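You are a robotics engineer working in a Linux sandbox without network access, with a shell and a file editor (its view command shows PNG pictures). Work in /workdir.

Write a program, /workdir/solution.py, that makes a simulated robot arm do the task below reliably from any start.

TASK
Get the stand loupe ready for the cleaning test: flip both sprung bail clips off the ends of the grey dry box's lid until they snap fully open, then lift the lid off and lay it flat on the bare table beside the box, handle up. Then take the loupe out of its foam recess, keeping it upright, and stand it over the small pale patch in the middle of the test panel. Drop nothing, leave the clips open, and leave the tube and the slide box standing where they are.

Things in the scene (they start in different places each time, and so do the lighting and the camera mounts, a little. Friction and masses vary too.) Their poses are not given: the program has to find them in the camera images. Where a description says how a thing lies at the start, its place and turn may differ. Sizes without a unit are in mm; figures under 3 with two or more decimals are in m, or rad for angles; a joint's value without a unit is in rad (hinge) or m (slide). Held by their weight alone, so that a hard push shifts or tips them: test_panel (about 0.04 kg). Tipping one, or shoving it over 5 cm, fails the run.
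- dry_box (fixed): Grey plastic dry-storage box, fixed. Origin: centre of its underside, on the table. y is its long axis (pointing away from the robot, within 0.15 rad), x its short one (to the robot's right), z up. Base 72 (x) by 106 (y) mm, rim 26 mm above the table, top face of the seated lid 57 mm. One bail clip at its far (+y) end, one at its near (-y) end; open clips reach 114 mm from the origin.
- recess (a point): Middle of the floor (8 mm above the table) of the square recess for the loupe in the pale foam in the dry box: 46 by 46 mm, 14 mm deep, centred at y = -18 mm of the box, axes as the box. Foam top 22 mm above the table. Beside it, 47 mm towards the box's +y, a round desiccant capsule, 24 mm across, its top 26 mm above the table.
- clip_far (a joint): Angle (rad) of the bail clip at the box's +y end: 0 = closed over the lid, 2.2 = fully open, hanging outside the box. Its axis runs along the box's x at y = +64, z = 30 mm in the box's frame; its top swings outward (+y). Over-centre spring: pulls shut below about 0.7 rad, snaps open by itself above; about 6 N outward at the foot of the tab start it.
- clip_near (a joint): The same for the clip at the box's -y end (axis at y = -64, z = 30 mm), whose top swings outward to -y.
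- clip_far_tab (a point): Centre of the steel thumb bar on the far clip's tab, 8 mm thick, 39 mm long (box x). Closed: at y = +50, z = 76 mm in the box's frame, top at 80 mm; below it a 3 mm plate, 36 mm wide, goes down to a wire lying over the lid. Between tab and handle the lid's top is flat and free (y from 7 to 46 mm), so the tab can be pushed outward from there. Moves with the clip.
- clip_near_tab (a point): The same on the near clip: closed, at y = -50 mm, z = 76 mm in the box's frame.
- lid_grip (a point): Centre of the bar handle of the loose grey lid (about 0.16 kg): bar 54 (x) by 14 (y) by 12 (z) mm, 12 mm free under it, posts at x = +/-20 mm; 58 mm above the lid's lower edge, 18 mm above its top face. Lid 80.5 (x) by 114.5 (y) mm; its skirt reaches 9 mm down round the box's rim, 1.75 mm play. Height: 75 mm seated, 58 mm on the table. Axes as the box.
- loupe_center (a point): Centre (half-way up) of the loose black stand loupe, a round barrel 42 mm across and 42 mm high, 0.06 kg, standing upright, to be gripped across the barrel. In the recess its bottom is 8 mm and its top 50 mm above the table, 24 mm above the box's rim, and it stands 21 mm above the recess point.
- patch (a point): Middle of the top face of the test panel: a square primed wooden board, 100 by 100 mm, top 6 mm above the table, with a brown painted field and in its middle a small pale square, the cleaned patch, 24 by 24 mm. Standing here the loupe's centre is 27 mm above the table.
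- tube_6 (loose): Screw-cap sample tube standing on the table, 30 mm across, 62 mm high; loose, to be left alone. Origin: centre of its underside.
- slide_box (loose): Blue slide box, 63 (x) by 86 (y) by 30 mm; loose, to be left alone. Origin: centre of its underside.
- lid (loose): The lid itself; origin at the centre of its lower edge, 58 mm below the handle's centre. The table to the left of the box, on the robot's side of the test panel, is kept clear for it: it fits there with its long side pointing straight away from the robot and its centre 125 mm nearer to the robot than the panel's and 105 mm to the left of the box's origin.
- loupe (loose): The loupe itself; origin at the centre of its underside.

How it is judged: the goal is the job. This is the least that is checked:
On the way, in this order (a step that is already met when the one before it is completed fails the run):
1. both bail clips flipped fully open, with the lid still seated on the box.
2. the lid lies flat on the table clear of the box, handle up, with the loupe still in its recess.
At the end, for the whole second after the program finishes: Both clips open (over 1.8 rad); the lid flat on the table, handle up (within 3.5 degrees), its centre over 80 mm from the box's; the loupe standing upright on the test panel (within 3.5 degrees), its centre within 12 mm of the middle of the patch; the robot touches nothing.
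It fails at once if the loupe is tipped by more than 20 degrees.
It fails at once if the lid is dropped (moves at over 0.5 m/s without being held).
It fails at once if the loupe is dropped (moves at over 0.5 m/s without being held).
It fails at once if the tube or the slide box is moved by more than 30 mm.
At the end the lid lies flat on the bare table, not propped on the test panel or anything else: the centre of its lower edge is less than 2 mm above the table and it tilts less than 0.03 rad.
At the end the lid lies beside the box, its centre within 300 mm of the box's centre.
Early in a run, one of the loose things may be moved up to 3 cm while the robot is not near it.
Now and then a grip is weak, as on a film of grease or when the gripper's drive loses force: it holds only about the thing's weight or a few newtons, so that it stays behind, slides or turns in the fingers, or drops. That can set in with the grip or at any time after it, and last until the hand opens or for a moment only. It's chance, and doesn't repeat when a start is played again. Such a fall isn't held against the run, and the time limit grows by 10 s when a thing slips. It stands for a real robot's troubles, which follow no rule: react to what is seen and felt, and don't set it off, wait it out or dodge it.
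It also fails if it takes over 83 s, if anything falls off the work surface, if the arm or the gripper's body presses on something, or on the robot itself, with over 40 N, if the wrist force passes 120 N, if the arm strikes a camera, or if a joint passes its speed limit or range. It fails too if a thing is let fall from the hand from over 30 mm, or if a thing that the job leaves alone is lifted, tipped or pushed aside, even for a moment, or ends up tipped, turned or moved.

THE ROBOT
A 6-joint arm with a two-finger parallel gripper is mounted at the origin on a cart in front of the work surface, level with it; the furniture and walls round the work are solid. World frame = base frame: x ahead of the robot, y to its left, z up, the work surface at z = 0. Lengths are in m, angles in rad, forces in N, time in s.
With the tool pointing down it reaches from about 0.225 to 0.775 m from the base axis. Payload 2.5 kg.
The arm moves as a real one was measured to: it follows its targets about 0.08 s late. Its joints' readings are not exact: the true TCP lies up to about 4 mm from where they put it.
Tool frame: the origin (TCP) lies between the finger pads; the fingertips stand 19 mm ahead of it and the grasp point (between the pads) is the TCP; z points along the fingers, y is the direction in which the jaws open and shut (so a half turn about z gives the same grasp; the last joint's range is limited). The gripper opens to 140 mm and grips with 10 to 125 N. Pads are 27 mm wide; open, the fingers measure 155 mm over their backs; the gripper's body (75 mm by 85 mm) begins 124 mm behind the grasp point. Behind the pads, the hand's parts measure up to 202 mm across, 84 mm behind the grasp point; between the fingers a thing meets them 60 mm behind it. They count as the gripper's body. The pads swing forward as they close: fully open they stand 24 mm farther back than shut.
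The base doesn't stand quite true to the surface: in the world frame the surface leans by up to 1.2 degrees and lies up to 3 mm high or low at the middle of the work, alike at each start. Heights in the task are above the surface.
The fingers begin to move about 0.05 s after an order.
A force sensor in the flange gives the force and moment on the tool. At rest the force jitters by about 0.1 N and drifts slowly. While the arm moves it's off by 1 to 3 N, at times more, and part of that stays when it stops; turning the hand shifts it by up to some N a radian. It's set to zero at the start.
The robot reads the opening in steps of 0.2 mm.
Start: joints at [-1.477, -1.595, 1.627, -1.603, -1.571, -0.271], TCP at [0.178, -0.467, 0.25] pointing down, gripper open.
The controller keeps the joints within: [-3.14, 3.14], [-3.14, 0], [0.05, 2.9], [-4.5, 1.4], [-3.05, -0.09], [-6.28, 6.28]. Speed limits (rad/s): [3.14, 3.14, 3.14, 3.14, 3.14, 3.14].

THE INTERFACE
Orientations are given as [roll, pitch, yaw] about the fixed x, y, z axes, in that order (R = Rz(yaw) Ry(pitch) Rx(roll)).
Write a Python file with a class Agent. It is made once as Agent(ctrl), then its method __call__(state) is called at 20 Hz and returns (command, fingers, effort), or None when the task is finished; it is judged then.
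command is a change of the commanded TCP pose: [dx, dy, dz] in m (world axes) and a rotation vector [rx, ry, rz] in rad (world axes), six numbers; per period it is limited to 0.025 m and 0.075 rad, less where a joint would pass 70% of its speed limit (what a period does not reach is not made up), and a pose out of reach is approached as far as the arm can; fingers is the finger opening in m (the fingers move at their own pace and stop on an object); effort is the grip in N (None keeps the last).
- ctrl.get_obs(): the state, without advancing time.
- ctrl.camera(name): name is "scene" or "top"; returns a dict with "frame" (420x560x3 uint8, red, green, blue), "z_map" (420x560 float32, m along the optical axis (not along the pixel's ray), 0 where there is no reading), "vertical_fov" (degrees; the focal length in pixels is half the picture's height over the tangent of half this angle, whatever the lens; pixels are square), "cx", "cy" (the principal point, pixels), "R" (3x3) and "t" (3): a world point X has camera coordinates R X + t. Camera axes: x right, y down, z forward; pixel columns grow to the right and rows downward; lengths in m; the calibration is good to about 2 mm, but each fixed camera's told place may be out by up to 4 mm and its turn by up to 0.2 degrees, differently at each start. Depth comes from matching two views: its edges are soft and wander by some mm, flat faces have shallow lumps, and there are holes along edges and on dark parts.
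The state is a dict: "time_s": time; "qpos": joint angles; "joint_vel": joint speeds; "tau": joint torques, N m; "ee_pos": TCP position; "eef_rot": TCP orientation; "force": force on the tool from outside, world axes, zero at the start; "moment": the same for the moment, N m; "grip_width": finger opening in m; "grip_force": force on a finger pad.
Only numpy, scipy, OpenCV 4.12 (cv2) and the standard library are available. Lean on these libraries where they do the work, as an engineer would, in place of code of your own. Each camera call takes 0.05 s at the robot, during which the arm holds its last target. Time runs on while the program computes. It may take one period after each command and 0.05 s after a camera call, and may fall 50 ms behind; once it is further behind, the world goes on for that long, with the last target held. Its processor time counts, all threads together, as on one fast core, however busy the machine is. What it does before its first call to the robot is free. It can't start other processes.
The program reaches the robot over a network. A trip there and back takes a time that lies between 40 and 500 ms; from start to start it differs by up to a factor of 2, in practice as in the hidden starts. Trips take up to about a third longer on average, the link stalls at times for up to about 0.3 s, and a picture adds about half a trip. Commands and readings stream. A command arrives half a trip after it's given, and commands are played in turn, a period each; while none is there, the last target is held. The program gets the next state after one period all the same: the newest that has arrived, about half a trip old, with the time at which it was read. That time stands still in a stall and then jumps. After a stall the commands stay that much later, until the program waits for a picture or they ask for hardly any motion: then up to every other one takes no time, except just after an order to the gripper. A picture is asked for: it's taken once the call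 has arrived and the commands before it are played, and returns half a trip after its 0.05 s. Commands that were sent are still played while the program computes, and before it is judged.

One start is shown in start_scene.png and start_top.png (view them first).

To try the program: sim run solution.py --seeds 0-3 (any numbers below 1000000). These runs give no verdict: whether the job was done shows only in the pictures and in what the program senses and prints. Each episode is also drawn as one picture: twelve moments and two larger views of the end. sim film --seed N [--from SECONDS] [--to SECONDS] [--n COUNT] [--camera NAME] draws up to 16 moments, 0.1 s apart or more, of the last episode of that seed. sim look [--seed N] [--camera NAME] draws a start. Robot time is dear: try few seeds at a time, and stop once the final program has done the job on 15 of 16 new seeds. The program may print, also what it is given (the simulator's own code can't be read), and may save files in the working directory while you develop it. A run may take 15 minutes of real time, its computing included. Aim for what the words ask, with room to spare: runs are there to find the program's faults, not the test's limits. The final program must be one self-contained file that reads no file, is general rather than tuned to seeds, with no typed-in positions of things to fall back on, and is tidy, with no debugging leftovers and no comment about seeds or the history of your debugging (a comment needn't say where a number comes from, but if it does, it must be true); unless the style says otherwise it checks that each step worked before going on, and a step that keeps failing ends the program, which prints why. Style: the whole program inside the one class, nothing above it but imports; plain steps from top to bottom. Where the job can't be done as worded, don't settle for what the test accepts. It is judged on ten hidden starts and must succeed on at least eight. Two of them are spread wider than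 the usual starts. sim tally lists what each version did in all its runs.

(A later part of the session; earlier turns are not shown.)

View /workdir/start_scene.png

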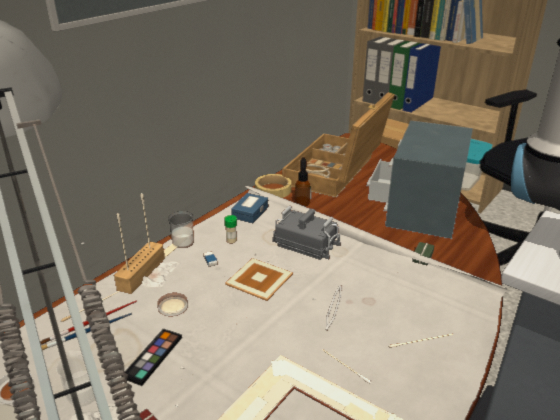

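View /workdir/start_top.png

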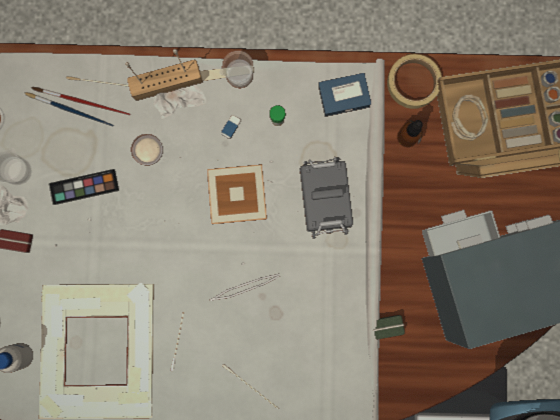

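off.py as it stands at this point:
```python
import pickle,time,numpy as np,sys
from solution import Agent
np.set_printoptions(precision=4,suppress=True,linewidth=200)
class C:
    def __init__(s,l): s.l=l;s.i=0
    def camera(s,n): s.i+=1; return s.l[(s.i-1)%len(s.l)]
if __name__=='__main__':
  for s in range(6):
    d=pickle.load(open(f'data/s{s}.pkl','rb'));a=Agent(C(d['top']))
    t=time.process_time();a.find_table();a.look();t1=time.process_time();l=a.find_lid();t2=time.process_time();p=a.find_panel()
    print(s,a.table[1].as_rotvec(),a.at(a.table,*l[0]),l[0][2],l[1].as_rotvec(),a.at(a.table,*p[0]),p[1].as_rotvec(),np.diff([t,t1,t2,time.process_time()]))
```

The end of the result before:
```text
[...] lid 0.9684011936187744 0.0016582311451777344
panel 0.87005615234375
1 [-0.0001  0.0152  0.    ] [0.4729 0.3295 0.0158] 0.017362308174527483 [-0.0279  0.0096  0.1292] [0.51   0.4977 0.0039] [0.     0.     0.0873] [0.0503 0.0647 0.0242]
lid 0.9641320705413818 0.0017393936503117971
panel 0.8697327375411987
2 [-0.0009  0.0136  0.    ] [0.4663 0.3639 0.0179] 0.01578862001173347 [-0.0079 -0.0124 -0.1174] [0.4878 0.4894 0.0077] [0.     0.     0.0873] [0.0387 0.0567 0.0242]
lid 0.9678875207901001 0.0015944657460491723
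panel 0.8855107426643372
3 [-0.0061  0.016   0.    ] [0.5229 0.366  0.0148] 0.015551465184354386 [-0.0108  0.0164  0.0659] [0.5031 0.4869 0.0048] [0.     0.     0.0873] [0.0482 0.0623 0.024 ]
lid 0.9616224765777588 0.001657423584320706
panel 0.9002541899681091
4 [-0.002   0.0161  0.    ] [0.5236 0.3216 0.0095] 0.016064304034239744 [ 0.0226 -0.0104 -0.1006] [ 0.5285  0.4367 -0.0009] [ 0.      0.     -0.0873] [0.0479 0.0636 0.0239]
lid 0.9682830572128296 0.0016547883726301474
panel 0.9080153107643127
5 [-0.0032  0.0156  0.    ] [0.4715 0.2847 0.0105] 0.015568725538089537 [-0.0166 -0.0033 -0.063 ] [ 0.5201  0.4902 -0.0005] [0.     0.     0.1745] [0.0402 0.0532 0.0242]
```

```bash
cd /workdir; cat solution.py dbg_tail.py > dbg.py; time sim run dbg.py --seeds 0; ls pics
```

```text
seed 0: ran (57.69 s, 0.33 s of it while the program computed)
  peaks (forces smoothed over 0.04 s; joint_speed as a share of its limit): {'wrist_N': 11.57, 'joint_speed': 0.32}
  printed:
    lid 0.9643667340278625 0.00179560636167294
      0.0 s  lid [-0.0279 -0.0294  0.016 ] [-0.014   0.0012 -0.1443]
      9.4 s  offset [ 0.      0.     -0.0051]
     11.4 s  near side [-0.0155  0.0001  0.066 ]
     15.5 s  far side [ 0.0088 -0.      0.0664]
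     19.3 s  end [0.     0.0344 0.0682]
     22.6 s  end [ 0.0001 -0.0418  0.068 ]
     23.1 s  offset [-0.0039 -0.0031 -0.0051]
     24.1 s  push
     27.4 s  push
    lid 0.9839313626289368 0.0012324443691158898
    panel 0.8902840614318848
     31.5 s  lid [-0.0288 -0.0281  0.0161] [-0.0149  0.0045 -0.1374] panel [-0.038  0.074  0.006]
     36.0 s  lid gripped
     40.9 s  lid down [-0.173   0.0805  0.0431]
    lid 0.9511160850524902 0.001192837443590865
    panel 0.8902284502983093
     44.5 s  lid [-0.1728  0.0802 -0.0013] [-0.0347 -0.019  -0.0262] spot [-0.173   0.0806  0.    ] panel [-0.038  0.074  0.006]
     49.0 s  loupe gripped
     52.5 s  loupe down [-0.038   0.074   0.0281]
    data/r_397496.pkl
seed 0 drawn, picture: /workdir/pics/film_7_0.png
1 run
film_7_0.png

real	0m43.462s
user	0m0.016s
sys	0m0.004s
```

View /workdir/pics/film_7_0.png

```bash
cd /workdir; cp data/r_397496.pkl data/first.pkl; cat > lg.py <<'E'
import pickle,sys,numpy as np
L=pickle.load(open(sys.argv[1],'rb'))['log']
for a in sys.argv[2:]:
    t0,t1,k=map(float,a.split(','));print('--')
    for r in L[(L[:,0]>=t0)&(L[:,0]<=t1)][::int(k)]:
        print('%.2f p %.1f %.1f %.1f lead %.1f %.1f %.1f F %.1f %.1f %.1f w %.1f g %.1f'%(r[0],*r[1:4]*1e3,*(r[4:7]-r[1:4])*1e3,*r[7:10],r[10]*1e3,r[11]))
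E
python3 lg.py data/first.pkl 0,7,8 7,12,2 23.8,26.2,2 34.6,42,2 47.5,53.5,2
cat > v4.py <<'E'
from off import *
import cv2
d=pickle.load(open(sys.argv[1],'rb'));a=Agent(C(d['shots']));a.find_table();rows=[]
for i in range((len(d['shots'])-1)//3):
    a.look()
    h=cv2.applyColorMap(np.clip((a.heights+.005)/.085*255,0,255).astype('u1'),cv2.COLORMAP_TURBO)
    c=a.colours(.03)[...,::-1].astype('u1')
    rows.append(np.vstack([cv2.resize(m[40:260,100:260][::-1,::-1],None,fx=3,fy=3,interpolation=cv2.INTER_CUBIC) for m in(c,h)]))
cv2.imwrite('a.png',np.hstack(rows))
E
python3 v4.py data/first.pkl
```

View /workdir/a.png

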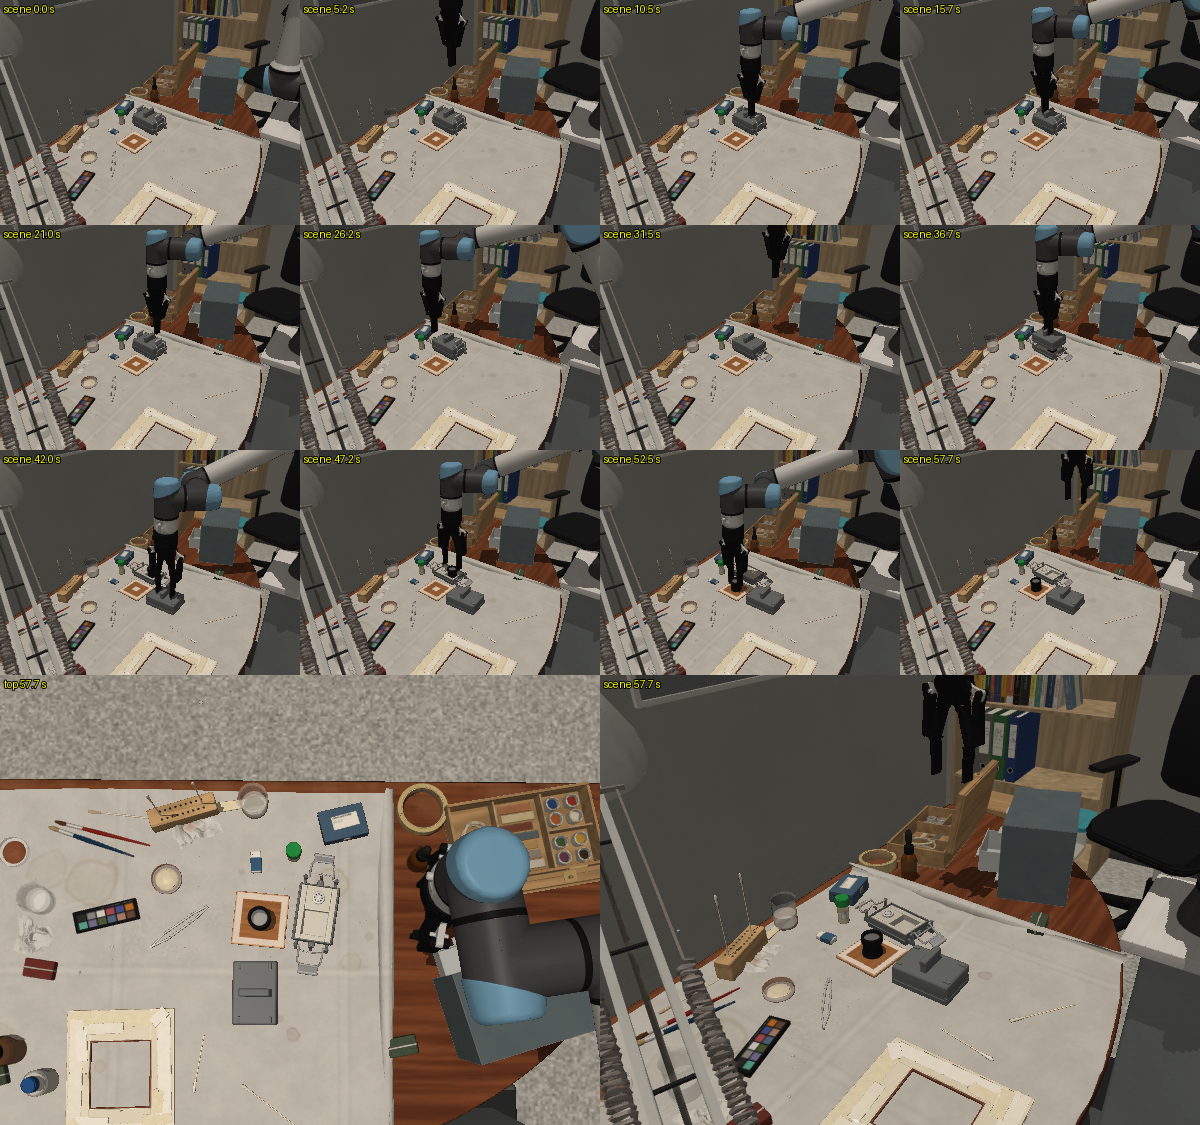

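```text
--
0.00 p 178.4 -467.1 250.2 lead 0.3 0.1 0.2 F 0.0 0.0 0.0 w 140.1 g 0.0
0.97 p 188.8 -464.7 256.9 lead 15.8 4.0 8.7 F -1.5 -0.5 -1.3 w 67.6 g 0.0
1.38 p 238.8 -450.3 279.4 lead 29.8 11.4 8.0 F -2.3 1.1 -1.5 w 0.0 g 0.0
1.77 p 319.3 -414.5 295.2 lead 41.4 25.3 3.3 F -4.4 1.2 -1.2 w 0.0 g 0.0
2.17 p 419.4 -343.3 300.5 lead 42.6 42.7 0.6 F -7.1 -1.4 -0.8 w 0.0 g 0.0
2.58 p 515.4 -230.8 301.3 lead 33.0 58.2 0.1 F -9.5 -4.7 0.5 w 0.0 g 0.0
2.97 p 581.8 -89.6 301.4 lead 17.5 69.7 0.0 F -9.0 -5.8 0.7 w 0.0 g 0.0
3.37 p 609.4 66.0 301.4 lead -0.5 65.9 0.0 F -9.9 -11.1 -0.4 w 0.0 g 0.0
3.77 p 600.2 205.7 301.4 lead -11.3 51.3 0.0 F -8.7 -12.8 0.5 w 0.0 g 0.0
4.17 p 573.1 308.1 301.4 lead -11.7 30.7 0.0 F -8.4 -14.5 -0.4 w 0.0 g 0.0
4.57 p 551.1 362.6 301.4 lead -3.8 8.1 0.0 F -6.9 -13.9 -0.6 w 0.0 g 0.0
4.97 p 530.3 373.5 301.5 lead -9.4 1.4 -1.4 F -7.7 -15.0 -0.6 w 0.0 g 0.0
5.37 p 520.6 375.0 256.3 lead -1.3 -0.3 -59.1 F -7.4 -14.5 1.5 w 0.0 g 0.0
5.77 p 518.2 374.4 138.3 lead 0.1 0.1 -11.7 F -6.9 -14.8 -1.6 w 0.0 g 0.0
6.17 p 518.2 374.5 121.8 lead -0.2 -0.0 -7.5 F -7.3 -14.4 0.4 w 0.0 g 0.0
6.57 p 517.9 374.5 103.4 lead -0.1 -0.0 -7.3 F -7.8 -15.1 -0.4 w 0.0 g 0.0
6.97 p 517.7 374.4 91.9 lead 0.0 0.0 -0.5 F -7.7 -14.3 -0.1 w 0.0 g 0.0
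--
7.02 p 517.7 374.4 91.8 lead 0.0 0.0 -0.8 F -7.6 -14.2 -0.1 w 0.0 g 0.0
7.12 p 517.8 374.4 91.6 lead -0.0 -0.0 -1.4 F -7.5 -14.1 0.2 w 0.0 g 0.0
7.22 p 517.7 374.4 90.9 lead -0.0 0.0 -1.4 F -7.5 -13.9 -0.0 w 0.0 g 0.0
7.32 p 517.7 374.4 90.1 lead -0.0 0.0 -1.4 F -7.0 -14.4 -0.1 w 0.0 g 0.0
7.42 p 517.7 374.4 89.3 lead -0.0 0.0 -1.4 F -7.4 -14.5 -0.3 w 0.0 g 0.0
7.52 p 517.7 374.4 88.5 lead -0.0 -0.0 -1.4 F -6.7 -14.5 -0.1 w 0.0 g 0.0
7.62 p 517.7 374.4 87.7 lead -0.0 -0.0 -1.4 F -6.6 -14.2 -0.1 w 0.0 g 0.0
7.72 p 517.7 374.4 86.9 lead -0.0 0.0 -1.4 F -6.3 -14.0 -0.3 w 0.0 g 0.0
7.82 p 517.7 374.4 86.1 lead -0.0 -0.0 -1.4 F -6.5 -13.9 -0.2 w 0.0 g 0.0
7.92 p 517.7 374.4 85.3 lead -0.0 -0.0 -1.4 F -6.6 -13.5 0.1 w 0.0 g 0.0
8.03 p 517.6 374.4 84.4 lead -0.0 0.0 -1.4 F -6.7 -14.4 -0.1 w 0.0 g 0.0
8.12 p 517.6 374.4 83.7 lead -0.0 0.0 -1.4 F -6.8 -14.1 0.2 w 0.0 g 0.0
8.22 p 517.6 374.4 82.9 lead -0.0 -0.0 -1.4 F -7.1 -14.3 0.4 w 0.0 g 0.0
8.32 p 517.6 374.4 82.0 lead -0.0 0.0 -1.4 F -7.1 -15.1 0.6 w 0.0 g 0.0
8.42 p 517.6 374.4 81.3 lead -0.0 -0.0 -1.4 F -7.3 -14.5 0.5 w 0.0 g 0.0
8.53 p 517.6 374.4 80.4 lead -0.0 0.0 -1.4 F -7.3 -14.4 0.2 w 0.0 g 0.0
8.62 p 517.6 374.4 79.7 lead -0.0 -0.0 -1.4 F -7.2 -15.1 0.1 w 0.0 g 0.0
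8.72 p 517.6 374.4 78.9 lead -0.0 -0.0 -1.4 F -7.1 -14.7 0.5 w 0.0 g 0.0
8.82 p 517.5 374.4 78.1 lead -0.0 0.0 -1.4 F -7.4 -14.2 -0.3 w 0.0 g 0.0
8.92 p 517.5 374.4 77.3 lead -0.0 0.0 -1.4 F -7.3 -14.5 0.3 w 0.0 g 0.0
9.02 p 517.5 374.4 76.5 lead -0.0 -0.0 -1.4 F -7.4 -14.7 0.3 w 0.0 g 0.0
9.12 p 517.5 374.4 75.7 lead -0.0 -0.0 -1.4 F -7.6 -15.1 0.0 w 0.0 g 0.0
9.22 p 517.5 374.4 74.9 lead -0.0 -0.0 -1.4 F -7.5 -15.1 0.3 w 0.0 g 0.0
9.32 p 517.5 374.4 74.0 lead -0.0 -0.0 -1.4 F -7.2 -14.5 0.5 w 0.0 g 0.0
9.42 p 517.5 374.4 73.6 lead -0.0 -0.0 1.4 F -9.8 -15.9 8.4 w -0.0 g 4.1
9.45 p 517.6 374.4 73.5 lead 0.0 -0.0 7.9 F -10.2 -15.9 10.3 w -0.0 g 5.1
9.62 p 517.4 374.3 75.6 lead 0.2 0.1 7.1 F -6.7 -14.9 -0.7 w 0.0 g 0.0
9.72 p 517.6 374.4 80.7 lead -0.0 0.0 2.0 F -7.6 -15.0 -0.2 w 0.0 g 0.0
9.82 p 517.7 374.5 82.8 lead 0.3 -0.1 -0.1 F -6.9 -15.0 -0.3 w 0.0 g 0.0
9.92 p 517.6 374.4 82.7 lead 1.2 -0.2 -0.1 F -7.1 -14.8 -0.0 w 0.0 g 0.0
10.02 p 518.0 374.4 82.7 lead 1.6 -0.2 -0.1 F -7.7 -14.9 -0.1 w 0.0 g 0.0
10.12 p 518.8 374.2 82.7 lead 1.6 -0.2 -0.0 F -6.7 -14.6 0.0 w 0.0 g 0.0
10.22 p 519.6 374.1 82.7 lead 1.6 -0.2 -0.0 F -7.3 -14.7 -0.1 w 0.0 g 0.0
10.32 p 520.4 374.0 82.6 lead 1.6 -0.2 -0.0 F -7.1 -15.1 -0.0 w 0.0 g 0.0
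10.42 p 521.2 373.9 82.6 lead 1.6 -0.2 -0.0 F -7.3 -14.6 0.3 w 0.0 g 0.0
10.52 p 521.9 373.8 82.6 lead 1.6 -0.2 -0.0 F -7.2 -14.3 -0.2 w 0.0 g 0.0
10.62 p 522.7 373.7 82.6 lead 1.6 -0.2 -0.0 F -7.2 -14.5 0.2 w 0.0 g 0.0
10.72 p 523.5 373.6 82.6 lead 1.6 -0.2 -0.0 F -7.1 -14.6 0.6 w 0.0 g 0.0
10.82 p 524.3 373.4 82.6 lead 1.6 -0.2 -0.0 F -7.5 -14.6 0.2 w 0.0 g 0.0
10.92 p 525.1 373.3 82.6 lead 1.6 -0.2 -0.0 F -7.1 -14.3 0.1 w 0.0 g 0.0
11.03 p 526.0 373.2 82.6 lead 1.5 -0.2 -0.0 F -7.3 -14.4 -0.0 w 0.0 g 0.0
11.12 p 526.7 373.1 82.6 lead 1.6 -0.2 -0.0 F -7.8 -14.8 -0.4 w -0.0 g 0.1
11.22 p 527.4 373.0 82.5 lead 1.7 -0.3 -0.0 F -8.6 -14.2 -0.8 w -0.0 g 0.3
11.32 p 528.2 372.9 82.5 lead 1.6 -0.3 -0.0 F -9.9 -14.5 0.6 w -0.0 g 0.9
11.42 p 528.8 372.9 82.6 lead -1.9 0.2 -0.0 F -12.2 -14.7 3.1 w -0.0 g 2.2
11.53 p 528.8 373.0 82.7 lead -9.6 1.2 -0.0 F -10.4 -14.1 2.3 w -0.0 g 1.5
11.62 p 525.9 373.2 82.5 lead -8.3 1.2 1.6 F -6.9 -14.8 0.3 w -0.0 g 0.0
11.72 p 520.0 374.0 82.6 lead -2.2 0.4 11.4 F -7.2 -14.8 -0.0 w -0.0 g 0.0
11.82 p 517.5 374.4 85.1 lead 0.5 0.1 21.1 F -7.4 -14.7 -1.1 w -0.0 g 0.0
11.93 p 517.6 374.4 94.6 lead 0.4 0.1 17.1 F -6.4 -15.1 -0.3 w -0.0 g 0.0
--
23.81 p 565.2 345.4 120.4 lead 3.1 18.2 0.5 F -6.0 -13.8 -0.3 w -0.0 g 0.0
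23.93 p 567.6 359.8 120.8 lead 0.6 3.7 -5.6 F -6.5 -13.5 -0.4 w 0.0 g 0.0
24.02 p 568.2 363.4 120.2 lead -0.3 0.1 -18.8 F -7.3 -13.8 0.1 w -0.0 g 0.0
24.06 p 568.3 363.6 118.4 lead -0.6 -0.2 -30.7 F -7.3 -14.4 -0.1 w -0.0 g 0.0
24.06 p 568.3 363.6 118.4 lead -0.6 -0.2 -36.4 F -7.3 -14.4 -0.1 w -0.0 g 0.0
24.32 p 567.8 363.4 101.2 lead 0.3 -0.0 -19.3 F -6.9 -14.6 0.1 w 0.0 g 0.0
24.42 p 568.3 363.7 97.6 lead 1.1 -0.5 -15.7 F -7.1 -14.8 2.4 w 0.0 g 0.0
24.52 p 567.7 363.4 86.3 lead 3.9 -0.5 -4.4 F -7.6 -15.0 -0.9 w -0.0 g 0.0
24.62 p 567.8 363.3 82.0 lead 6.6 -0.8 -0.1 F -7.0 -13.6 -0.2 w -0.0 g 0.0
24.72 p 569.0 363.2 81.9 lead 8.9 -1.3 -0.0 F -8.2 -14.2 0.0 w -0.0 g 0.0
24.82 p 570.9 363.0 81.9 lead 11.1 -1.6 -0.2 F -8.0 -14.1 -0.3 w -0.0 g 0.0
24.93 p 573.8 362.6 81.9 lead 12.7 -1.8 -0.2 F -7.8 -14.1 -0.2 w 0.0 g 0.0
25.02 p 576.9 362.1 81.8 lead 14.3 -2.1 -0.2 F -7.3 -14.8 -0.2 w -0.0 g 0.0
25.12 p 580.7 361.7 81.9 lead 15.4 -2.4 -0.4 F -14.4 -15.1 6.6 w -0.0 g 3.4
25.22 p 584.8 361.2 82.0 lead 16.1 -2.6 -0.6 F -12.5 -14.5 5.7 w -0.0 g 2.6
25.32 p 589.6 360.5 82.0 lead 16.0 -2.6 -0.5 F -12.4 -13.8 6.5 w -0.0 g 3.1
25.42 p 594.7 359.8 82.4 lead 15.2 -2.5 -1.0 F -10.6 -14.4 9.8 w -0.0 g 3.5
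25.52 p 600.1 359.0 82.2 lead 13.6 -2.3 -0.9 F -8.7 -14.0 4.5 w -0.0 g 1.8
25.62 p 604.2 358.4 81.7 lead 12.7 -2.1 -0.5 F -7.7 -13.9 -0.0 w -0.0 g 0.4
25.72 p 608.6 357.5 81.4 lead 10.8 -1.6 -0.2 F -8.2 -14.0 0.4 w -0.0 g 0.0
25.82 p 612.6 356.9 81.3 lead 8.5 -1.2 -0.1 F -7.8 -14.6 0.1 w -0.0 g 0.0
25.92 p 616.0 356.4 81.2 lead 6.0 -0.9 -0.1 F -7.1 -14.3 -0.3 w -0.0 g 0.0
26.02 p 618.7 356.0 81.2 lead 3.4 -0.5 1.5 F -7.3 -14.5 0.7 w -0.0 g 0.0
26.12 p 620.8 355.7 81.2 lead 1.5 -0.1 12.0 F -6.8 -14.7 0.3 w -0.0 g 0.0
--
34.62 p 539.3 369.5 81.1 lead -0.1 -0.1 -4.4 F -7.4 -14.2 0.1 w 49.9 g 0.0
34.72 p 539.2 369.5 77.9 lead 0.0 0.0 -1.5 F -7.0 -14.2 0.6 w 49.9 g 0.0
34.81 p 539.1 369.4 76.6 lead 0.1 0.0 -0.1 F -6.7 -14.4 0.2 w 49.9 g 0.0
34.91 p 539.1 369.5 76.4 lead 0.0 0.0 0.0 F -7.0 -14.5 0.4 w 49.9 g 0.0
35.01 p 539.2 369.5 76.5 lead -0.0 0.0 0.0 F -6.8 -14.7 0.1 w 29.7 g 0.0
35.12 p 539.4 369.4 76.6 lead -0.2 0.0 -0.2 F -5.9 -15.1 1.6 w 11.5 g 50.6
35.21 p 539.4 369.4 76.6 lead -0.2 0.0 -0.2 F -6.3 -14.8 1.5 w 11.5 g 50.6
35.31 p 539.4 369.4 76.6 lead -0.2 0.0 -0.2 F -6.6 -14.8 1.7 w 11.5 g 50.6
35.41 p 539.4 369.4 76.6 lead -0.2 0.0 -0.2 F -6.3 -14.9 1.8 w 11.5 g 50.6
35.51 p 539.4 369.4 76.6 lead -0.2 0.0 -0.2 F -6.1 -14.9 1.4 w 11.5 g 50.6
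35.62 p 539.4 369.4 76.6 lead -0.2 0.0 -0.2 F -6.3 -15.0 1.5 w 11.5 g 50.6
35.71 p 539.4 369.4 76.6 lead -0.2 0.0 -0.2 F -6.2 -15.2 1.4 w 11.5 g 50.6
35.81 p 539.4 369.4 76.6 lead -0.2 0.0 -0.2 F -6.0 -14.8 1.6 w 11.5 g 50.6
35.91 p 539.4 369.4 76.6 lead -0.2 0.0 -0.2 F -6.2 -15.2 1.3 w 11.5 g 50.6
36.01 p 539.4 369.4 76.6 lead -0.2 0.0 0.1 F -6.3 -14.8 1.6 w 11.5 g 50.6
36.11 p 539.4 369.4 76.7 lead -0.1 0.0 2.8 F -6.1 -14.9 1.1 w 11.5 g 50.6
36.21 p 539.2 369.4 77.3 lead 0.1 0.1 7.2 F -5.9 -15.2 -2.4 w 11.5 g 50.2
36.31 p 539.2 369.3 80.3 lead 0.2 0.2 10.9 F -6.2 -14.8 -2.6 w 11.5 g 50.2
36.41 p 539.2 369.4 85.7 lead 0.3 0.1 13.2 F -7.7 -13.7 -3.1 w 11.5 g 50.3
36.52 p 539.3 369.4 93.3 lead 0.3 0.1 13.3 F -6.2 -14.8 -2.4 w 11.5 g 50.3
36.62 p 539.5 369.5 101.1 lead 0.3 0.1 12.3 F -7.7 -13.7 -1.6 w 11.5 g 50.3
36.71 p 539.6 369.5 108.0 lead 0.2 0.1 10.4 F -7.6 -14.6 -1.8 w 11.5 g 50.3
36.81 p 539.7 369.5 114.4 lead 0.1 0.0 6.7 F -7.0 -14.8 -1.1 w 11.5 g 50.3
36.91 p 539.8 369.5 119.0 lead -0.4 0.3 2.5 F -6.1 -14.4 -1.8 w 11.5 g 50.3
37.01 p 539.8 369.6 121.1 lead -3.7 2.8 0.4 F -6.5 -14.4 -1.8 w 11.5 g 50.3
37.11 p 538.7 370.4 121.3 lead -9.2 6.9 0.3 F -6.6 -15.5 -1.5 w 11.5 g 50.3
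37.21 p 534.6 373.3 121.3 lead -14.5 11.0 0.4 F -6.1 -16.1 -1.6 w 11.5 g 50.3
37.31 p 527.4 378.7 121.4 lead -19.3 14.6 0.5 F -6.2 -15.9 -1.5 w 11.5 g 50.3
37.41 p 517.5 386.2 121.5 lead -23.1 17.4 0.5 F -5.7 -14.8 -1.4 w 11.5 g 50.3
37.51 p 505.1 395.4 121.7 lead -25.8 19.4 0.5 F -6.5 -16.1 -2.5 w 11.5 g 50.3
37.61 p 491.1 406.0 121.9 lead -27.3 20.5 0.5 F -6.5 -15.5 -2.8 w 11.5 g 50.3
37.72 p 474.6 418.3 122.2 lead -26.3 19.7 0.5 F -6.5 -15.8 -1.2 w 11.5 g 50.3
37.82 p 459.0 430.0 122.4 lead -25.2 18.9 0.5 F -6.7 -14.4 -2.0 w 11.5 g 50.3
37.92 p 443.9 441.3 122.6 lead -22.9 17.2 0.5 F -6.8 -15.2 -0.9 w 11.5 g 50.3
38.01 p 430.9 451.0 122.8 lead -20.8 15.6 0.4 F -6.9 -14.2 -0.8 w 11.5 g 50.3
38.11 p 418.5 460.3 122.9 lead -16.3 12.3 0.3 F -6.5 -15.5 -1.1 w 11.5 g 50.3
38.21 p 408.3 467.9 123.1 lead -11.1 8.4 0.3 F -5.7 -15.6 -1.1 w 11.5 g 50.3
38.32 p 400.4 473.7 123.2 lead -5.0 3.8 0.2 F -6.0 -13.9 -1.2 w 11.5 g 50.3
38.41 p 396.6 476.6 123.2 lead -1.2 1.0 -1.0 F -6.4 -15.5 -1.3 w 11.5 g 50.3
38.51 p 395.4 477.5 123.1 lead -0.0 0.0 -4.3 F -6.3 -15.4 -1.3 w 11.5 g 50.3
38.61 p 395.4 477.6 121.4 lead -0.1 -0.0 -8.0 F -6.5 -15.2 -1.5 w 11.5 g 50.3
38.72 p 395.3 477.5 117.1 lead -0.1 0.0 -10.5 F -5.8 -15.0 -1.1 w 11.5 g 50.3
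38.82 p 395.3 477.5 111.3 lead -0.2 -0.0 -12.4 F -6.2 -14.5 -1.3 w 11.5 g 50.3
38.92 p 395.1 477.5 104.1 lead -0.2 0.0 -13.2 F -5.8 -14.9 -1.0 w 11.5 g 50.3
39.01 p 395.0 477.5 97.0 lead -0.1 0.0 -13.4 F -6.1 -15.2 -1.1 w 11.5 g 50.3
39.11 p 394.9 477.4 89.1 lead -0.1 0.0 -11.8 F -6.5 -14.1 -2.0 w 11.5 g 50.3
39.21 p 394.7 477.4 82.0 lead -0.0 0.1 -9.1 F -6.8 -15.0 -1.9 w 11.5 g 50.3
39.31 p 394.6 477.3 76.2 lead 0.0 0.1 -5.6 F -6.2 -15.3 -1.9 w 11.5 g 50.3
39.41 p 394.6 477.3 72.2 lead 0.1 0.1 -1.9 F -5.9 -15.3 -1.6 w 11.5 g 50.3
39.51 p 394.5 477.3 70.3 lead 0.2 0.1 -0.0 F -6.4 -15.0 -1.9 w 11.5 g 50.3
39.61 p 394.6 477.4 70.1 lead 0.1 0.1 -0.6 F -5.9 -14.7 -1.2 w 11.5 g 50.3
39.72 p 394.6 477.4 69.9 lead 0.1 0.0 -1.2 F -6.0 -15.0 -1.2 w 11.5 g 50.3
39.82 p 394.6 477.4 69.1 lead 0.1 0.1 -1.2 F -6.2 -15.0 -0.9 w 11.5 g 50.3
39.91 p 394.6 477.4 68.4 lead 0.1 0.1 -1.3 F -6.1 -15.0 -0.8 w 11.5 g 50.3
40.01 p 394.6 477.4 67.6 lead 0.1 0.1 -1.3 F -6.1 -14.9 -1.6 w 11.5 g 50.3
40.11 p 394.5 477.4 66.8 lead 0.1 0.1 -1.3 F -6.3 -15.0 -1.6 w 11.5 g 50.3
40.21 p 394.5 477.4 66.0 lead 0.1 0.1 -1.3 F -6.0 -15.0 -1.6 w 11.5 g 50.3
40.32 p 394.5 477.4 65.1 lead 0.1 0.1 -1.2 F -6.3 -15.2 -1.6 w 11.5 g 50.3
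40.41 p 394.5 477.4 64.4 lead 0.1 0.1 -1.3 F -6.4 -14.7 -1.4 w 11.5 g 50.3
40.51 p 394.5 477.4 63.6 lead 0.1 0.1 -1.3 F -6.3 -15.0 -1.2 w 11.5 g 50.3
40.61 p 394.5 477.4 62.8 lead 0.1 0.1 -1.3 F -6.0 -14.6 -1.6 w 11.5 g 50.3
40.71 p 394.5 477.4 62.0 lead 0.1 0.1 -1.3 F -6.3 -14.9 -0.9 w 11.5 g 50.3
40.81 p 394.5 477.4 61.4 lead 0.0 0.0 -0.0 F -7.7 -16.2 6.0 w 11.5 g 51.0
40.91 p 394.7 477.6 61.3 lead -0.2 -0.2 0.1 F -9.2 -17.0 11.2 w 11.5 g 51.5
41.01 p 394.6 477.5 61.5 lead -0.1 -0.1 -0.1 F -6.5 -14.2 0.2 w 11.5 g 50.4
41.11 p 394.5 477.4 61.4 lead -0.0 -0.0 -0.0 F -6.4 -14.5 0.4 w 31.7 g 0.0
41.21 p 394.5 477.4 61.4 lead -0.0 0.0 -0.0 F -6.5 -14.6 0.3 w 49.9 g 0.0
41.31 p 394.5 477.4 61.4 lead -0.0 0.0 -0.0 F -6.4 -14.4 0.3 w 49.9 g 0.0
41.41 p 394.5 477.4 61.4 lead -0.0 0.0 0.0 F -6.5 -14.3 0.6 w 49.9 g 0.0
41.51 p 394.5 477.4 61.4 lead -0.0 0.0 -0.0 F -6.5 -14.3 0.3 w 49.9 g 0.0
41.61 p 394.5 477.4 61.4 lead -0.0 0.0 -0.0 F -6.4 -14.4 0.5 w 49.9 g 0.0
41.71 p 394.5 477.4 61.4 lead -0.0 0.0 -0.0 F -6.5 -14.7 0.2 w 49.9 g 0.0
41.81 p 394.5 477.4 61.4 lead -0.0 0.0 0.0 F -6.6 -14.3 0.1 w 49.9 g 0.0
41.91 p 394.5 477.4 61.4 lead -0.0 0.0 0.0 F -6.4 -14.4 0.3 w 49.9 g 0.0
--
47.52 p 521.7 370.0 53.3 lead -0.1 -0.0 -5.8 F -6.7 -14.3 -1.1 w 65.1 g 0.0
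47.62 p 521.6 370.0 49.5 lead 0.0 0.0 -2.8 F -7.3 -14.6 -0.7 w 65.1 g 0.0
47.73 p 521.6 369.9 47.2 lead 0.1 0.0 -0.6 F -7.4 -14.6 0.0 w 65.1 g 0.0
47.83 p 521.6 370.0 46.6 lead 0.0 0.0 0.0 F -7.5 -14.7 0.0 w 65.1 g 0.0
47.92 p 521.6 370.0 46.6 lead 0.0 0.0 0.0 F -7.1 -14.7 -0.1 w 57.0 g 0.0
48.02 p 521.8 370.1 47.0 lead -0.2 -0.1 -0.3 F -6.6 -14.6 0.1 w 39.3 g 29.8
48.12 p 521.8 370.1 46.9 lead -0.2 -0.1 -0.3 F -7.0 -14.7 2.8 w 39.3 g 30.0
48.23 p 521.8 370.1 46.9 lead -0.2 -0.1 -0.3 F -7.2 -14.9 2.6 w 39.3 g 30.0
48.33 p 521.8 370.1 46.9 lead -0.2 -0.1 -0.3 F -7.2 -14.8 2.7 w 39.3 g 30.0
48.42 p 521.8 370.1 46.9 lead -0.2 -0.1 -0.3 F -7.3 -14.4 2.7 w 39.3 g 30.0
48.52 p 521.8 370.1 46.9 lead -0.2 -0.1 -0.3 F -7.1 -14.7 2.5 w 39.3 g 30.0
48.62 p 521.8 370.1 46.9 lead -0.2 -0.1 -0.3 F -7.0 -14.8 2.7 w 39.3 g 30.0
48.73 p 521.8 370.1 46.9 lead -0.2 -0.1 -0.3 F -6.7 -14.6 2.9 w 39.3 g 30.0
48.83 p 521.8 370.1 46.9 lead -0.2 -0.1 -0.3 F -6.9 -14.8 2.8 w 39.3 g 30.0
48.92 p 521.8 370.1 46.9 lead -0.2 -0.1 -0.3 F -7.0 -14.7 2.8 w 39.3 g 30.0
49.02 p 521.8 370.1 46.9 lead -0.1 -0.1 1.5 F -6.8 -14.5 2.6 w 39.3 g 30.0
49.13 p 521.6 370.0 47.1 lead 0.1 0.0 6.1 F -7.2 -14.8 -0.2 w 39.3 g 29.8
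49.23 p 521.5 369.9 49.3 lead 0.3 0.1 10.9 F -7.6 -13.7 -1.1 w 39.3 g 29.8
49.33 p 521.6 369.9 55.2 lead 0.3 0.1 12.9 F -6.5 -13.6 -0.3 w 39.3 g 29.8
49.42 p 521.8 370.0 61.8 lead 0.3 0.1 13.2 F -7.4 -15.0 -0.7 w 39.3 g 29.8
49.52 p 522.0 370.0 69.5 lead 0.2 0.0 10.4 F -7.4 -14.7 0.0 w 39.3 g 29.8
49.63 p 522.1 370.1 76.6 lead 0.0 -0.0 5.0 F -7.0 -14.5 -0.6 w 39.3 g 29.8
49.73 p 522.2 370.1 80.3 lead 0.2 3.8 1.3 F -7.0 -14.6 0.3 w 39.3 g 29.8
49.83 p 522.2 370.8 81.6 lead 1.0 14.1 -0.0 F -7.0 -15.5 0.1 w 39.3 g 29.8
49.93 p 522.7 377.0 81.6 lead 1.8 24.2 -0.0 F -7.0 -15.4 -0.8 w 39.3 g 29.8
50.02 p 523.6 388.3 81.6 lead 2.4 32.2 -0.1 F -6.0 -14.1 -0.7 w 39.3 g 29.8
50.12 p 525.0 405.3 81.6 lead 2.5 34.5 -0.2 F -7.6 -14.5 -0.7 w 39.3 g 29.8
50.23 p 526.4 424.7 81.5 lead 2.3 31.5 -0.1 F -7.5 -14.0 -0.3 w 39.3 g 29.8
50.33 p 527.8 443.4 81.4 lead 1.8 23.7 -0.1 F -7.2 -13.9 -0.8 w 39.3 g 29.8
50.42 p 528.9 458.6 81.2 lead 1.0 12.3 0.0 F -7.5 -13.8 -0.8 w 39.3 g 29.8
50.52 p 529.5 468.0 81.2 lead 0.3 2.9 -1.9 F -7.9 -13.5 -1.7 w 39.3 g 29.8
50.63 p 529.8 470.9 80.7 lead -0.0 -0.0 -6.7 F -7.3 -14.3 -0.1 w 39.3 g 29.8
50.73 p 529.8 471.0 78.2 lead -0.2 -0.1 -11.4 F -7.4 -14.7 0.2 w 39.3 g 29.8
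50.73 p 529.8 471.0 77.8 lead -0.3 -0.1 -18.3 F -7.1 -14.4 0.4 w 39.3 g 29.8
50.92 p 529.5 470.8 70.3 lead -0.1 0.1 -16.1 F -7.5 -14.8 -0.4 w 39.3 g 29.8
51.02 p 529.8 471.0 66.4 lead -0.3 -0.1 -14.1 F -7.2 -14.7 0.0 w 39.3 g 29.8
51.12 p 529.5 470.8 59.3 lead -0.1 0.0 -7.0 F -7.5 -14.8 -0.9 w 39.3 g 29.8
51.23 p 529.4 470.8 54.2 lead 0.1 0.1 -1.9 F -6.6 -13.8 -0.6 w 39.3 g 29.8
51.33 p 529.3 470.8 52.2 lead 0.1 0.1 -0.3 F -6.7 -13.9 -0.8 w 39.3 g 29.8
51.42 p 529.4 470.8 52.2 lead 0.0 0.0 -1.1 F -7.2 -13.9 -0.6 w 39.3 g 29.8
51.53 p 529.4 470.8 51.7 lead -0.0 0.0 -1.4 F -7.0 -13.9 -0.6 w 39.3 g 29.8
51.62 p 529.4 470.8 51.0 lead 0.0 0.0 -1.5 F -6.7 -14.1 -0.1 w 39.3 g 29.8
51.73 p 529.4 470.8 50.2 lead 0.0 0.0 -1.5 F -7.0 -14.5 -0.4 w 39.3 g 29.8
51.83 p 529.3 470.8 49.4 lead 0.0 0.0 -1.5 F -6.6 -14.5 -0.4 w 39.3 g 29.8
51.92 p 529.3 470.8 48.6 lead 0.0 0.0 -1.5 F -7.4 -14.5 -1.0 w 39.3 g 29.8
52.02 p 529.3 470.8 47.8 lead 0.0 0.0 -1.5 F -7.3 -14.7 -0.7 w 39.3 g 29.8
52.12 p 529.3 470.8 47.0 lead 0.0 0.0 -1.5 F -7.4 -14.7 -0.8 w 39.3 g 29.8
52.23 p 529.3 470.8 46.2 lead 0.0 0.0 -1.5 F -7.2 -14.3 -1.4 w 39.3 g 29.8
52.33 p 529.3 470.8 45.4 lead 0.0 0.0 -1.5 F -7.4 -14.9 -1.3 w 39.3 g 29.8
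52.42 p 529.3 470.8 44.6 lead 0.0 0.0 -1.5 F -7.6 -15.1 -0.9 w 39.3 g 29.8
52.52 p 529.4 470.9 44.3 lead -0.1 -0.1 0.1 F -9.5 -16.5 8.3 w 39.3 g 30.5
52.62 p 529.5 471.0 44.4 lead -0.2 -0.1 -0.0 F -7.3 -15.2 1.6 w 39.3 g 30.0
52.73 p 529.3 470.9 44.5 lead -0.0 -0.0 -0.1 F -7.0 -14.8 -0.9 w 43.5 g 0.0
52.83 p 529.3 470.8 44.4 lead -0.0 0.0 -0.0 F -6.8 -14.9 -0.4 w 67.6 g 0.0
52.92 p 529.3 470.8 44.4 lead 0.0 0.0 0.0 F -6.8 -15.1 -0.5 w 69.9 g 0.0
53.02 p 529.3 470.8 44.4 lead -0.0 0.0 -0.0 F -6.9 -15.0 -0.4 w 69.9 g 0.0
53.12 p 529.3 470.8 44.4 lead 0.0 0.0 0.0 F -6.8 -15.0 -0.7 w 69.9 g 0.0
53.23 p 529.3 470.8 44.4 lead 0.0 0.0 0.0 F -6.8 -14.9 -0.4 w 69.9 g 0.0
53.33 p 529.3 470.8 44.4 lead -0.0 0.0 -0.0 F -6.9 -15.0 -0.4 w 69.9 g 0.0
53.42 p 529.3 470.8 44.4 lead -0.0 0.0 -0.0 F -6.7 -14.6 -0.7 w 69.9 g 0.0
```

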